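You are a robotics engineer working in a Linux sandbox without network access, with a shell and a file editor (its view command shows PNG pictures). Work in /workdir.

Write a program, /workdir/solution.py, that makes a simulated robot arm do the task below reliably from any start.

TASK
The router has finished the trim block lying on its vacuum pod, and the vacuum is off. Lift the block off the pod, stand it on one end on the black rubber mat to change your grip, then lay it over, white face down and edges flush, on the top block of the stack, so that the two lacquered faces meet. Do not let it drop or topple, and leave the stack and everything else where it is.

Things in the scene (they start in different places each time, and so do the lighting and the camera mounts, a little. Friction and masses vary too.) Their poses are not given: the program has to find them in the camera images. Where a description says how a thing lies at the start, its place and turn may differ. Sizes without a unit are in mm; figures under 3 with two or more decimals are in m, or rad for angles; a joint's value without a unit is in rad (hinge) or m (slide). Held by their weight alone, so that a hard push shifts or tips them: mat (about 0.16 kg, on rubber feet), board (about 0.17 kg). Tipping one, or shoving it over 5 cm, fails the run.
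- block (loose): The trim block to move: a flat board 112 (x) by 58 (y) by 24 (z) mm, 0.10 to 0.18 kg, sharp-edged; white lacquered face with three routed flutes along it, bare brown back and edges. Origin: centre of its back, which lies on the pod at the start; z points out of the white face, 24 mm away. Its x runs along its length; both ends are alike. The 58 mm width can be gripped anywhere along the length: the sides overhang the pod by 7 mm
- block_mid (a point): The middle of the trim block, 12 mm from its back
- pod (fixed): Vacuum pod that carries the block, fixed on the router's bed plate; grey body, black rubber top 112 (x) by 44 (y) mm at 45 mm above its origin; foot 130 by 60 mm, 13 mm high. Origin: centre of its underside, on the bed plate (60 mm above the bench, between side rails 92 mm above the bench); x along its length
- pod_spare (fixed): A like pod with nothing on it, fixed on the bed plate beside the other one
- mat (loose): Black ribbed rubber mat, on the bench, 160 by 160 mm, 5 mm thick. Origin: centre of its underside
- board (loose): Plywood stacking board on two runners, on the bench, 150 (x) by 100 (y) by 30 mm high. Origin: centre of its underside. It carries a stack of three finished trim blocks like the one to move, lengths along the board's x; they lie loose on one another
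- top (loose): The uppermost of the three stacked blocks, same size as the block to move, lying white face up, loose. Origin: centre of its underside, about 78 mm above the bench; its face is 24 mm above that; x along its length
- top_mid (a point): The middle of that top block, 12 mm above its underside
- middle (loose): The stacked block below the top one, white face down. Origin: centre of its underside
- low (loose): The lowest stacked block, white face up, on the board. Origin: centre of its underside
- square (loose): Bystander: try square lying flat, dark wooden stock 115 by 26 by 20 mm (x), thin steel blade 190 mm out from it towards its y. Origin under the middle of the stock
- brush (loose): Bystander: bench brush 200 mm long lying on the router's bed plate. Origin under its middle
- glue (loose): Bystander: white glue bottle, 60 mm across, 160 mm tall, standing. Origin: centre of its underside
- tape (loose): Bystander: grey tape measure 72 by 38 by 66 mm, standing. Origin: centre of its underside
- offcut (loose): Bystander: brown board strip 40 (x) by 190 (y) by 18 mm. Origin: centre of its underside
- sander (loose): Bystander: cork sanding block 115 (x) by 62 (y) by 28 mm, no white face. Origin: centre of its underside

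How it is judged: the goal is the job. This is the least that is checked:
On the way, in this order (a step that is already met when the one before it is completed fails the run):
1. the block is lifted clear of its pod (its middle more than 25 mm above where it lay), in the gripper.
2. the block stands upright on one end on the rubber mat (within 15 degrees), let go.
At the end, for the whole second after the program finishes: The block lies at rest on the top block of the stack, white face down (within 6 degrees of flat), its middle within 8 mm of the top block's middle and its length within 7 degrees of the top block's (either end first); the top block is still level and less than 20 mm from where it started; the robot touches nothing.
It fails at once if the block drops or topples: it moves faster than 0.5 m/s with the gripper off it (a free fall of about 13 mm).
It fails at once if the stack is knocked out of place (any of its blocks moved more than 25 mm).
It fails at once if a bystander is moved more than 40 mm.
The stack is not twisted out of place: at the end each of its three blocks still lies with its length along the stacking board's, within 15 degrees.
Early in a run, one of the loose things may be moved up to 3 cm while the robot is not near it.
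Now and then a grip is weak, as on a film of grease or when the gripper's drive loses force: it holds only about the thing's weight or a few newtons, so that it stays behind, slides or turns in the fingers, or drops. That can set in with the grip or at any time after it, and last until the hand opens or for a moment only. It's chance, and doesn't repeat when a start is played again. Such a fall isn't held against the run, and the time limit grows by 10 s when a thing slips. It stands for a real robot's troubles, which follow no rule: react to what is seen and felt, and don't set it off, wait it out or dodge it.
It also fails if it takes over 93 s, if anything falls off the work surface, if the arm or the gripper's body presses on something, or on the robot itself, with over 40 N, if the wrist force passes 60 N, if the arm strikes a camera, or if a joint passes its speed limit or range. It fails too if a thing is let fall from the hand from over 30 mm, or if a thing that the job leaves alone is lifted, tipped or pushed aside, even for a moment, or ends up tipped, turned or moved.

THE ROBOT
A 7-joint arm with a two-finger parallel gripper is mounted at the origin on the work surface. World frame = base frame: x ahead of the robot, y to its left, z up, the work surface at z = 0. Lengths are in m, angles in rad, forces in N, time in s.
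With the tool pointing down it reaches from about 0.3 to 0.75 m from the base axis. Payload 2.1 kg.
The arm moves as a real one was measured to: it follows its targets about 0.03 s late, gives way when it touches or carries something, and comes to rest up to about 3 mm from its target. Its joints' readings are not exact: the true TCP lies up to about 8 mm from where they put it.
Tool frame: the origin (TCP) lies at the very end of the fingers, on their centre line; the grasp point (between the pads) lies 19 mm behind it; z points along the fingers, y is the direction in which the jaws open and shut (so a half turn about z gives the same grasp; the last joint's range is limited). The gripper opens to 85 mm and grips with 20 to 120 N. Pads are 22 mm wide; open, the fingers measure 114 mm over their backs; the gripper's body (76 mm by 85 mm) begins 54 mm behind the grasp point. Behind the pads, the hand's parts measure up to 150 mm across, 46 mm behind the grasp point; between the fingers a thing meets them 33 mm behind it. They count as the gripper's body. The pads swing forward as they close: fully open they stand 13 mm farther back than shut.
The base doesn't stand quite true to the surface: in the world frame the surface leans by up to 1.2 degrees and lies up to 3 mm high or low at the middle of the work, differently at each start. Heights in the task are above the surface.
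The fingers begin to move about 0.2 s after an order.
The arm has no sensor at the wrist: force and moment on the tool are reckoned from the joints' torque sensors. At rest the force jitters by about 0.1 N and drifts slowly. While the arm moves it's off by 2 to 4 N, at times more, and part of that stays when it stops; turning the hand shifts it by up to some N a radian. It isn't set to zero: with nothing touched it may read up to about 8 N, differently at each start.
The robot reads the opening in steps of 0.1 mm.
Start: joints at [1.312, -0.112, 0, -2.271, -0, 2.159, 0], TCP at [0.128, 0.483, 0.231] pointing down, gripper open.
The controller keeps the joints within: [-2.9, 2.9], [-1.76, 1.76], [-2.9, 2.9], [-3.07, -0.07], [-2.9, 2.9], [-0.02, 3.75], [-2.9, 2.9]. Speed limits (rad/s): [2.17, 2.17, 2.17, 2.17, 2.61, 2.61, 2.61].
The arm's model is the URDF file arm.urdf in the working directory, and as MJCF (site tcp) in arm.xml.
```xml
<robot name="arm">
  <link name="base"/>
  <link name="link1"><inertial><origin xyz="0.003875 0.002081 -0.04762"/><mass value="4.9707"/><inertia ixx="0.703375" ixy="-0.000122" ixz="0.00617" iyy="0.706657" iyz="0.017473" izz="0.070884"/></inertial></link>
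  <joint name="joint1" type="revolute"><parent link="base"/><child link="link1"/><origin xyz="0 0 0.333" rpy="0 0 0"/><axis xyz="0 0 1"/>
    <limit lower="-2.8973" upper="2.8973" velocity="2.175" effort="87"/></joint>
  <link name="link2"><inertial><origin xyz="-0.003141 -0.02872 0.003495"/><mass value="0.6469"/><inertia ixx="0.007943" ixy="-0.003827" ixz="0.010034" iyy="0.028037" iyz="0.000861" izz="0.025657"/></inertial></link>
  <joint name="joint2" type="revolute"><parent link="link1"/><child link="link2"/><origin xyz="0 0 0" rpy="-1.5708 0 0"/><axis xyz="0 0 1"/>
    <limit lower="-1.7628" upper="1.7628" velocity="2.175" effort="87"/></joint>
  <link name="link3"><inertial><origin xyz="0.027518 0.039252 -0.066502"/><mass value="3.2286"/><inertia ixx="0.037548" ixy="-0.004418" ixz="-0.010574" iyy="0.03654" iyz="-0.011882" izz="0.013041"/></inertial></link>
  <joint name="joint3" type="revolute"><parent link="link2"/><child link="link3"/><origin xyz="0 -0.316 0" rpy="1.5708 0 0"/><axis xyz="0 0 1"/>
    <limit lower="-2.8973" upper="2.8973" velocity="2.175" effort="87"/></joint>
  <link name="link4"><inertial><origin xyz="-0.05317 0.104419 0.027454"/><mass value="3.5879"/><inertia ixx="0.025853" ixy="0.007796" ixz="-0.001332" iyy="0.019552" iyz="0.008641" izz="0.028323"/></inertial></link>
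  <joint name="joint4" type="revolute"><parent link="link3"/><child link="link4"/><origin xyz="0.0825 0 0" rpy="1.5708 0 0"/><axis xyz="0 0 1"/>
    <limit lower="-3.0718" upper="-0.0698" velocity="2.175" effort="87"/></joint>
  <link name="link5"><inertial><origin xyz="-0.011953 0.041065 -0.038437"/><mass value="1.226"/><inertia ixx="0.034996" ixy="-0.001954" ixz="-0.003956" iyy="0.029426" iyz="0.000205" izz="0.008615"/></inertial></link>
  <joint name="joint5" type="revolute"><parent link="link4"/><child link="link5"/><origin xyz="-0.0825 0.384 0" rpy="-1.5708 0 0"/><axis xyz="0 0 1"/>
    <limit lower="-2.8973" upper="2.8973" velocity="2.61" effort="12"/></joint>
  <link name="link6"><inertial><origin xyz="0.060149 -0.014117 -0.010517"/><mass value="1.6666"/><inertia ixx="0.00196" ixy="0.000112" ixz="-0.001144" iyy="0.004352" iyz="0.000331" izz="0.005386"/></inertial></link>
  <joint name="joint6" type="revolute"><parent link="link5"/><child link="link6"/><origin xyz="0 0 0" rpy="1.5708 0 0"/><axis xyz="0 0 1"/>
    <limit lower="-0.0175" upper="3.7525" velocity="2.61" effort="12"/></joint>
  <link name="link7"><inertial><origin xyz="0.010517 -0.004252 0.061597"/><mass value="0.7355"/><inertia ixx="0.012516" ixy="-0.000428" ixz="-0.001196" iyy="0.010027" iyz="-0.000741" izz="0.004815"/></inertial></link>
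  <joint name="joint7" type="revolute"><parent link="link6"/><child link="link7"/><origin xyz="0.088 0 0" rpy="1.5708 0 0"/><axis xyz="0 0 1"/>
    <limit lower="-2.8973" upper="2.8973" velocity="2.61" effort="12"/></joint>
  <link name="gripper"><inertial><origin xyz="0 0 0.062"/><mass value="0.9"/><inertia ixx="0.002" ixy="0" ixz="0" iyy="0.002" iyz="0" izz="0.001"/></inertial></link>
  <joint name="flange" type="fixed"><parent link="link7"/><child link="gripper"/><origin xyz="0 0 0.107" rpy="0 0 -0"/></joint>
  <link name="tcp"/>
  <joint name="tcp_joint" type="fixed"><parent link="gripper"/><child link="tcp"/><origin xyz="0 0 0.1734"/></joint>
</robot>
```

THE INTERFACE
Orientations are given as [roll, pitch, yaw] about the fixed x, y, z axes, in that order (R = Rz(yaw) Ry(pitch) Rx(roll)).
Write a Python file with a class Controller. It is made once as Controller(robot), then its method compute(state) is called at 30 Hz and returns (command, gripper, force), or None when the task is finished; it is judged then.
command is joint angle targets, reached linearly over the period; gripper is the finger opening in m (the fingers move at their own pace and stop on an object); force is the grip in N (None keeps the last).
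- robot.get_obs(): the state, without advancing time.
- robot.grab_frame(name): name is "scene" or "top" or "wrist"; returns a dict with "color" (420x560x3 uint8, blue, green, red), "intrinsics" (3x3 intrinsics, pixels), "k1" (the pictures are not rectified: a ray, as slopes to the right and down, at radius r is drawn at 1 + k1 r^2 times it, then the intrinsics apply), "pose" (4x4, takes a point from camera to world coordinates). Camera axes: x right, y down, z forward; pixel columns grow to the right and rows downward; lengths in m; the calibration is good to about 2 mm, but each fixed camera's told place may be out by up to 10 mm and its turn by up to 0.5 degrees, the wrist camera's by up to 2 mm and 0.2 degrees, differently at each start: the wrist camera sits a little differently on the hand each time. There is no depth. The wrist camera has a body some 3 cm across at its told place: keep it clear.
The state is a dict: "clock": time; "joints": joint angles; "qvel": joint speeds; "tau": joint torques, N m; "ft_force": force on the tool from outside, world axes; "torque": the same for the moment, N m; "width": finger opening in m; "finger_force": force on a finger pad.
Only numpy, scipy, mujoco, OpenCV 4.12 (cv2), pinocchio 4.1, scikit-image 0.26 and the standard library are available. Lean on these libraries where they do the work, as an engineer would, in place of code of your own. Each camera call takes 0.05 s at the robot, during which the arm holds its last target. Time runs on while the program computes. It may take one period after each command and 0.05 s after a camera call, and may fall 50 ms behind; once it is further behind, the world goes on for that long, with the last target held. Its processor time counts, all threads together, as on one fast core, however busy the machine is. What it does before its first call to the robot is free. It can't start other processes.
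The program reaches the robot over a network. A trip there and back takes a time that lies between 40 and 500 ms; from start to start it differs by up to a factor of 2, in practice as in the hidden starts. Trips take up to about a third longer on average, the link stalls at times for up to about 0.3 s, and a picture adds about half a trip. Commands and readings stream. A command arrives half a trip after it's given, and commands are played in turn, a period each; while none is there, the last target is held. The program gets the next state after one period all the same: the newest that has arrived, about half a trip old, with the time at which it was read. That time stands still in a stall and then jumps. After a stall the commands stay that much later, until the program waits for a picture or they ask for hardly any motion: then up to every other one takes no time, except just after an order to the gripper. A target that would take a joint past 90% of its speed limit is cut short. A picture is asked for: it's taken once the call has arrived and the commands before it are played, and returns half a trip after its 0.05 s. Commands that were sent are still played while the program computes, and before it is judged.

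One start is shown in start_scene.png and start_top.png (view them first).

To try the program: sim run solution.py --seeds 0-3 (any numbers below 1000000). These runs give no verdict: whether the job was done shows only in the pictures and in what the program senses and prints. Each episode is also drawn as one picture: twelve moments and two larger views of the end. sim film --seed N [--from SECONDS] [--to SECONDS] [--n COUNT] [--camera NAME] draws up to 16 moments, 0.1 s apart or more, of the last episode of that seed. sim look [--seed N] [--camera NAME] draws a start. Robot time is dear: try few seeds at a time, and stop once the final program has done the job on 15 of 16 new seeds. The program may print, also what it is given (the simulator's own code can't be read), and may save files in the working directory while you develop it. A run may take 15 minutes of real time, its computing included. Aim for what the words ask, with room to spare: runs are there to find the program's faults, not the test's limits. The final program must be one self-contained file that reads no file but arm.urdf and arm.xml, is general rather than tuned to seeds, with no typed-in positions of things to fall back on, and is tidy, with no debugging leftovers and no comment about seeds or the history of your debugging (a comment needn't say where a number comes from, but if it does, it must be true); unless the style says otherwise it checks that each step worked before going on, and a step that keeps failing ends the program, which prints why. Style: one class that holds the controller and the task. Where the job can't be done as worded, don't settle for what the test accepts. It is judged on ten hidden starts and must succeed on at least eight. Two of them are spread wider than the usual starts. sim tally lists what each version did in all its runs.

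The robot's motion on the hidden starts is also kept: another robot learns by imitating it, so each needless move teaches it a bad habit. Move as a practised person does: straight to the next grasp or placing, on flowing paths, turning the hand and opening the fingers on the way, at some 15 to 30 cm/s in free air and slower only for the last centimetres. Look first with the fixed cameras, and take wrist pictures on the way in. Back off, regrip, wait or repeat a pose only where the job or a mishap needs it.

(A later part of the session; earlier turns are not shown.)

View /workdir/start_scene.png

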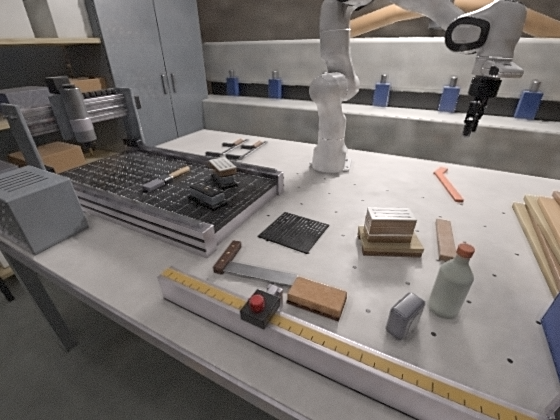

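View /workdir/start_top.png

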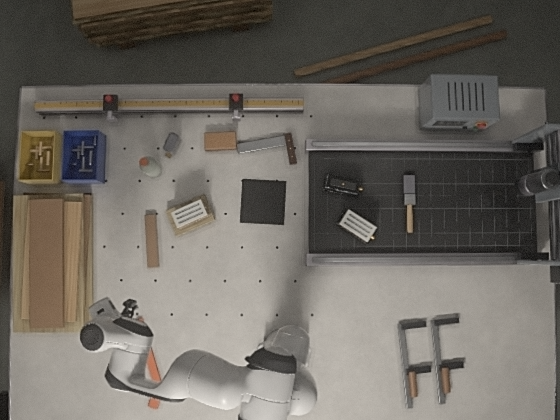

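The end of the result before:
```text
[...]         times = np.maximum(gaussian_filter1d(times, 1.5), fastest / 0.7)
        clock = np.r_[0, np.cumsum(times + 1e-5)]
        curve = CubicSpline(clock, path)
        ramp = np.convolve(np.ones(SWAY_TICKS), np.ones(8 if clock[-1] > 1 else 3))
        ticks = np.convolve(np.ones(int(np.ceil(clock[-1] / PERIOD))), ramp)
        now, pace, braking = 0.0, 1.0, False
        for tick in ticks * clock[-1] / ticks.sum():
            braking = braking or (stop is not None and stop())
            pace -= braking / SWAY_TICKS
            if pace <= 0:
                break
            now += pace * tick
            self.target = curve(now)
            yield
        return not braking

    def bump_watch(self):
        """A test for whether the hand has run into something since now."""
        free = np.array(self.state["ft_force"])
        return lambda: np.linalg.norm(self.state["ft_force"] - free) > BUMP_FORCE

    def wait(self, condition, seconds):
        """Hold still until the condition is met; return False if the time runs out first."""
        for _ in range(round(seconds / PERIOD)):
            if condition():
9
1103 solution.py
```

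```bash
cd /workdir; python - <<'E'
import pickle,glob,numpy as np
for f in sorted(glob.glob('dev/logs/*.pkl')):
    S=pickle.load(open(f,'rb'))['states']; seg=[]; 
    for s in S:
        if not seg or seg[-1][0]!=s[3]: seg.append((s[3],[]))
        seg[-1][1].append(s[0])
    o=[]
    for i,(n,L) in enumerate(seg):
        F=np.array([x['ft_force'] for x in L]); d=np.linalg.norm(F-F[0],axis=1).max()
        if n in('grip','descend') or (n=='approach' and i and seg[i-1][0]=='release'): o.append(f'{n[:2]}{d:.0f}')
        if n in('carry','descend'):
            w=[x['clock']-L[0]['clock'] for x in L[2:] if x['finger_force']<40]
            if w: o.append(f'[weak {n} {w[0]:.2f}-{w[-1]:.2f}]')
    print(f[-10:-4],*o)
E
```

```text
200e81 gr5 [weak carry 1.85-1.93] gr6 de10 ap3 gr4 de5
259c01 gr6 de4 ap8 gr6 de6
260236 gr25 [weak carry 0.60-1.17] gr4 [weak carry 0.28-0.47] de11 ap8 gr4 de4
2642df gr18 de8 ap6 gr3 de6
283381 gr5 ap9 gr5 [weak carry 0.24-0.46]
6b20a8 gr18 de5 ap9 gr2 [weak carry 0.27-2.03] de6 [weak descend 0.57-1.93]
8f6190 gr20 [weak carry 1.03-1.56] gr9 ap1 gr6 de10 ap14 gr13 ap0 gr5 de8
91afc8 gr26 de5 ap4 gr3 de4
96ae89 gr6 [weak carry 0.27-0.81] ap3 gr6 de4 ap10 gr8 de4
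9c099c gr8 de9 ap6 gr3 [weak carry 0.27-0.52] de8
bdb57b gr22 de5 ap4 gr2 [weak carry 1.20-1.75] gr4 de5
c6c84b gr5 de9 ap6 gr6 de4
f5c7ce gr6 [weak carry 1.52-1.56] de5 ap5 gr5 [weak carry 1.51-1.54] de3
fce86d gr6 de6 ap4 gr4 [weak carry 1.22-1.77] gr5 de7
```

```bash
cd /workdir; PYTHONPATH=dev python - <<'E'
from ed import *
rep("2.5, 20.0, 0.5 * GRIP_FORCE","2.5, 25.0, 0.5 * GRIP_FORCE")
rep("pace -= braking / SWAY_TICKS","pace -= braking / 6")
rep('''        firm = self.opening == 0 and (yield from self.wait(
            lambda: self.state["finger_force"] > WEAK_FORCE, 2.0))
        if not firm or abs(self.state["width"] - self.held_width) > 0.005:
''','''        if self.opening == 0:
            yield from self.wait(lambda: self.state["width"] < self.held_width + 0.002, 2.0)
            yield from self.wait(self.grip_is_firm, 0.35)
        if not self.grip_is_firm() or abs(self.state["width"] - self.held_width) > 0.005:
''')
rep('''    def stands_on_mat(self''','''    def grip_is_firm(self):
        return self.state["finger_force"] > WEAK_FORCE

    def stands_on_mat(self''')
between("            # It has shifted in the fingers","        if not (yield from self.feel_for",'''            edge = CORNERS[np.argsort(apply(block, CORNERS)[:, 2])[:2]].mean(axis=0)
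            offset = apply(block, edge) - apply(goal, edge)
            if offset[2] > 0.004:
                free_force = yield from self.descend(goal @ np.linalg.inv(self.held))
            else:
                # It has turned in the fingers and rests on an edge: roll it down about that.
                goal = moved(goal, offset * (1, 1, 0))
                tool = moved(goal, -PRESS * UP) @ np.linalg.inv(self.held)
                yield from self.slide(tool, settle_speed=0.02)
''')
rep('''        """Creep on down until the support pushes back; return whether it does."""
        for tick in range(60):
            if self.state["ft_force"][2] > free_force + TOUCH_FORCE:
                return True
            if self.state["finger_force"] < WEAK_FORCE:
                break
''','''        """Creep on down until the support pushes back; return False if it never does.

        A weak grip slides instead of passing the push on, so then the seen height has to do.
        """
        for tick in range(60):
            if self.state["ft_force"][2] > free_force + TOUCH_FORCE or not self.grip_is_firm():
                return True
''')
between("        trim, forces, bumped =","            error = (self.forward",'''        trim, forces = np.zeros(3), [self.state["ft_force"][2]]
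        bumped, was_firm = self.bump_watch(), self.grip_is_firm()

        def trouble():
            return bumped() or self.hand_is_empty() or (was_firm and not self.grip_is_firm())

        for _ in self.slide(moved(goal, -sag - PRESS * UP), arrive=UP, settle_speed=0.018, stop=trouble):
''')
# survey split, and long lines
between("        bench = plan_view(frame, 0)\n","    def correct_overview",'''        dark = dark_areas(grey_of(plan_view(frame, 0))).astype(np.float32)
        self.mat, score = self.find_mat(frame, cv2.blur(dark, (35, 35)) - cv2.blur(dark, (91, 91)) > 0.3)
        if score < 0.6:
            raise RuntimeError("the mat is not to be seen")
        self.bed, rails = self.find_bed(frame)
        open_bench = WITHIN_REACH & ~(self.bed | rails)
        block, block_score = self.find_face(frame, self.bed, POD_TOP + 2 * BLOCK[2])
        self.top, top_score = self.find_face(frame, open_bench, STACK_TOP)
        if min(block_score, top_score) < 0.5:
            raise RuntimeError("the block on its pod or the stack is not to be seen")
        self.pod = moved(block, -BLOCK[2] * UP)
        self.bottle, _ = self.find_bottle(frame, open_bench)
        self.fixtures = [(BED_TOP, self.bed), (RAIL_TOP, rails), *self.find_clutter(frame, open_bench)]
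        self.map_obstacles()
        return block

''')
rep('''    @staticmethod
    def find_bottle''','''    def find_clutter(self, frame, open_bench):
        """Whatever else stands out from the bench or the bed plate, as (height, mask) pairs."""
        bench = plan_view(frame, 0)
        grey = grey_of(bench)
        blue, _, red = cv2.split(cv2.blur(bench, (3, 3)))
        warmth = (red - blue) / grey.clip(30)
        wooden = warmth > np.median(warmth) + 0.15
        darker = grey < 0.8 * cv2.medianBlur(grey.astype(np.uint8), 61)
        loose = morph(wooden | darker, cv2.MORPH_OPEN, 6) & open_bench
        loose &= ~footprint(self.mat, MAT + 0.015) & ~footprint(self.top, BOARD + 0.02)
        plate = cv2.medianBlur(grey_of(plan_view(frame, POD_TOP)).astype(np.uint8), 3)
        on_plate = np.abs(plate / cv2.medianBlur(plate, 61).clip(1) - 1) > 0.17
        on_plate = morph(on_plate & morph(self.bed, cv2.MORPH_ERODE, 15), cv2.MORPH_OPEN, 3)
        return [(BOARD_TOP, loose), (TAPE_TOP, morph(loose & ~wooden, cv2.MORPH_OPEN, 8)),
                (POD_TOP, morph(on_plate, cv2.MORPH_CLOSE, 15))]

    @staticmethod
    def find_bottle''')
rep('''            for height in self.support_heights(spot[:3, 3] + self.bias)[:1]:
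                position = frame["pose"][:3, 3] + ray * (height + 0.025 - frame["pose"][2, 3]) / ray[2]
                spots.append(pose(position + self.bias - 0.025 * UP, spot[:3, :3]))
''','''            height = self.support_heights(spot[:3, 3] + self.bias)[0]
            position = spot[:3, 3] + ray * (height + 2 * BLOCK[2] - spot[2, 3]) / ray[2] + self.bias
            spots.append(pose((*position[:2], height), spot[:3, :3]))
''')
rep('''        for contour in cv2.findContours(patches.astype(np.uint8), cv2.RETR_EXTERNAL, cv2.CHAIN_APPROX_NONE)[0]:
''','''        for contour in contours_of(patches):
''')
rep('''        contours, _ = cv2.findContours(morph(dark, cv2.MORPH_OPEN, 11).astype(np.uint8),
                                       cv2.RETR_EXTERNAL, cv2.CHAIN_APPROX_SIMPLE)
''','''        contours = contours_of(morph(dark, cv2.MORPH_OPEN, 11))
''')
rep("def template_of",'''def contours_of(mask):
    return cv2.findContours(mask.astype(np.uint8), cv2.RETR_EXTERNAL, cv2.CHAIN_APPROX_SIMPLE)[0]


def template_of''')
rep('''        right += facing * np.mean((warmth < 0.12) & (light > -0.3) if axis == 2 and side > 0 else warmth > 0.1)
''','''        white_face = axis == 2 and side > 0
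        right += facing * np.mean((warmth < 0.12) & (light > -0.3) if white_face else warmth > 0.1)
''')
rep('''        light, warmth = (sample(view.tones, pixels[None])[0] - np.median(view.tones[::8, ::8], axis=(0, 1))).T
''','''        light, warmth = (sample(view.tones, pixels[None])[0] - usual).T
''')
rep("    right, total = 0.0, 1e-9\n","    usual = np.median(view.tones[::8, ::8], axis=(0, 1))\n    right, total = 0.0, 1e-9\n")
rep('''            pixels, normal, points, seen = pixels[:, seen > 0], normal[0, seen > 0], model[seen > 0], seen[seen > 0]
''','''            used = seen > 0
            pixels, normal, points, seen = pixels[:, used], normal[0, used], model[used], seen[used]
''')
rep('''            if np.linalg.norm(rotation_between(gripped, self.held)) > np.radians(8) and not self.can_lay(goal):
''','''            turned = np.linalg.norm(rotation_between(gripped, self.held)) > np.radians(8)
            if turned and not self.can_lay(goal):
''')
rep('''spread((15, 3, 15), (2, 25, 2)), spread((30''','''spread((15, 3, 15), (2, 25, 2)),
                  spread((30''')
rep('''for each in widths], screens=[''','''for each in widths],
                               screens=[''')
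rep('''        shifts = np.array(list(itertools.product((0, -0.025, 0.025), (0, -0.025, 0.025), [MAT[2] + BLOCK[0]])))
        spots = apply(self.mat, shifts)
''','''        shifts = np.array(list(itertools.product((0, -0.025, 0.025), repeat=2)))
        spots = apply(self.mat, np.insert(shifts, 2, MAT[2] + BLOCK[0], axis=1))
''')
rep('''        room = np.min([distance[row, column] for height, distance in self.obstacles if height > RAIL_TOP], axis=0)
''','''        room = np.min([distance[row, column] for height, distance in self.obstacles
                       if height > RAIL_TOP], axis=0)
''')
rep("np.linalg.norm(shifts[:, :2], axis=1)","np.linalg.norm(shifts, axis=1)")
rep('''            if np.linalg.norm(rotation_between(expected, block)) > np.radians(35):
                continue
''','''            if np.linalg.norm(rotation_between(expected, block)) > np.radians(35):
                print("The block lies otherwise than expected and needs another grasp.")
                continue
''')
rep("    def oddness(steps):\n",'    def oddness(steps):\n        """A small handicap for poses far from the guess."""\n')
save()
E
awk 'length>110{print FILENAME":"FNR}' solution.py
cat > dev/i2.py <<'E'

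_C = Controller
class Controller(_C):
    """Grips with the hand turned about the jaw axis, unknown to the program."""
    ng = 0
    def grip(s, block, grasp, look_round):
        s.ng += 1
        ang = {1: 22, 2: -15}.get(s.ng, 0)
        P = pose((0, 0, -.013)); R = P @ pose(rotation=turn('y', np.radians(ang))) @ np.linalg.inv(P)
        ok = yield from super().grip(block, grasp @ R, look_round)
        if ok:
            print('   true lean', np.degrees(np.arccos(abs((grasp @ R)[2, 2]))), 'believed', np.degrees(np.arccos(abs(grasp[2, 2]))))
            s.held = R @ s.held
        return ok
E
python - <<'E'
import sys; sys.path.insert(0,'/workdir')
from solution import *
for ts,B in ((False,pose()),(True,pose(rotation=turn('y',-np.pi/2)))):
    g=next(Controller.grasps(B,ts))[1]
    for a in (22,-15,15): print(ts,a,np.degrees(np.arccos(abs((g[:3,:3]@turn('y',np.radians(a)))[2,2]))))
E
```

```text
False 22 27.999999999999996
False -15 65.0
False 15 35.0
True 22 62.0
True -15 25.000000000000018
True 15 55.00000000000001
```

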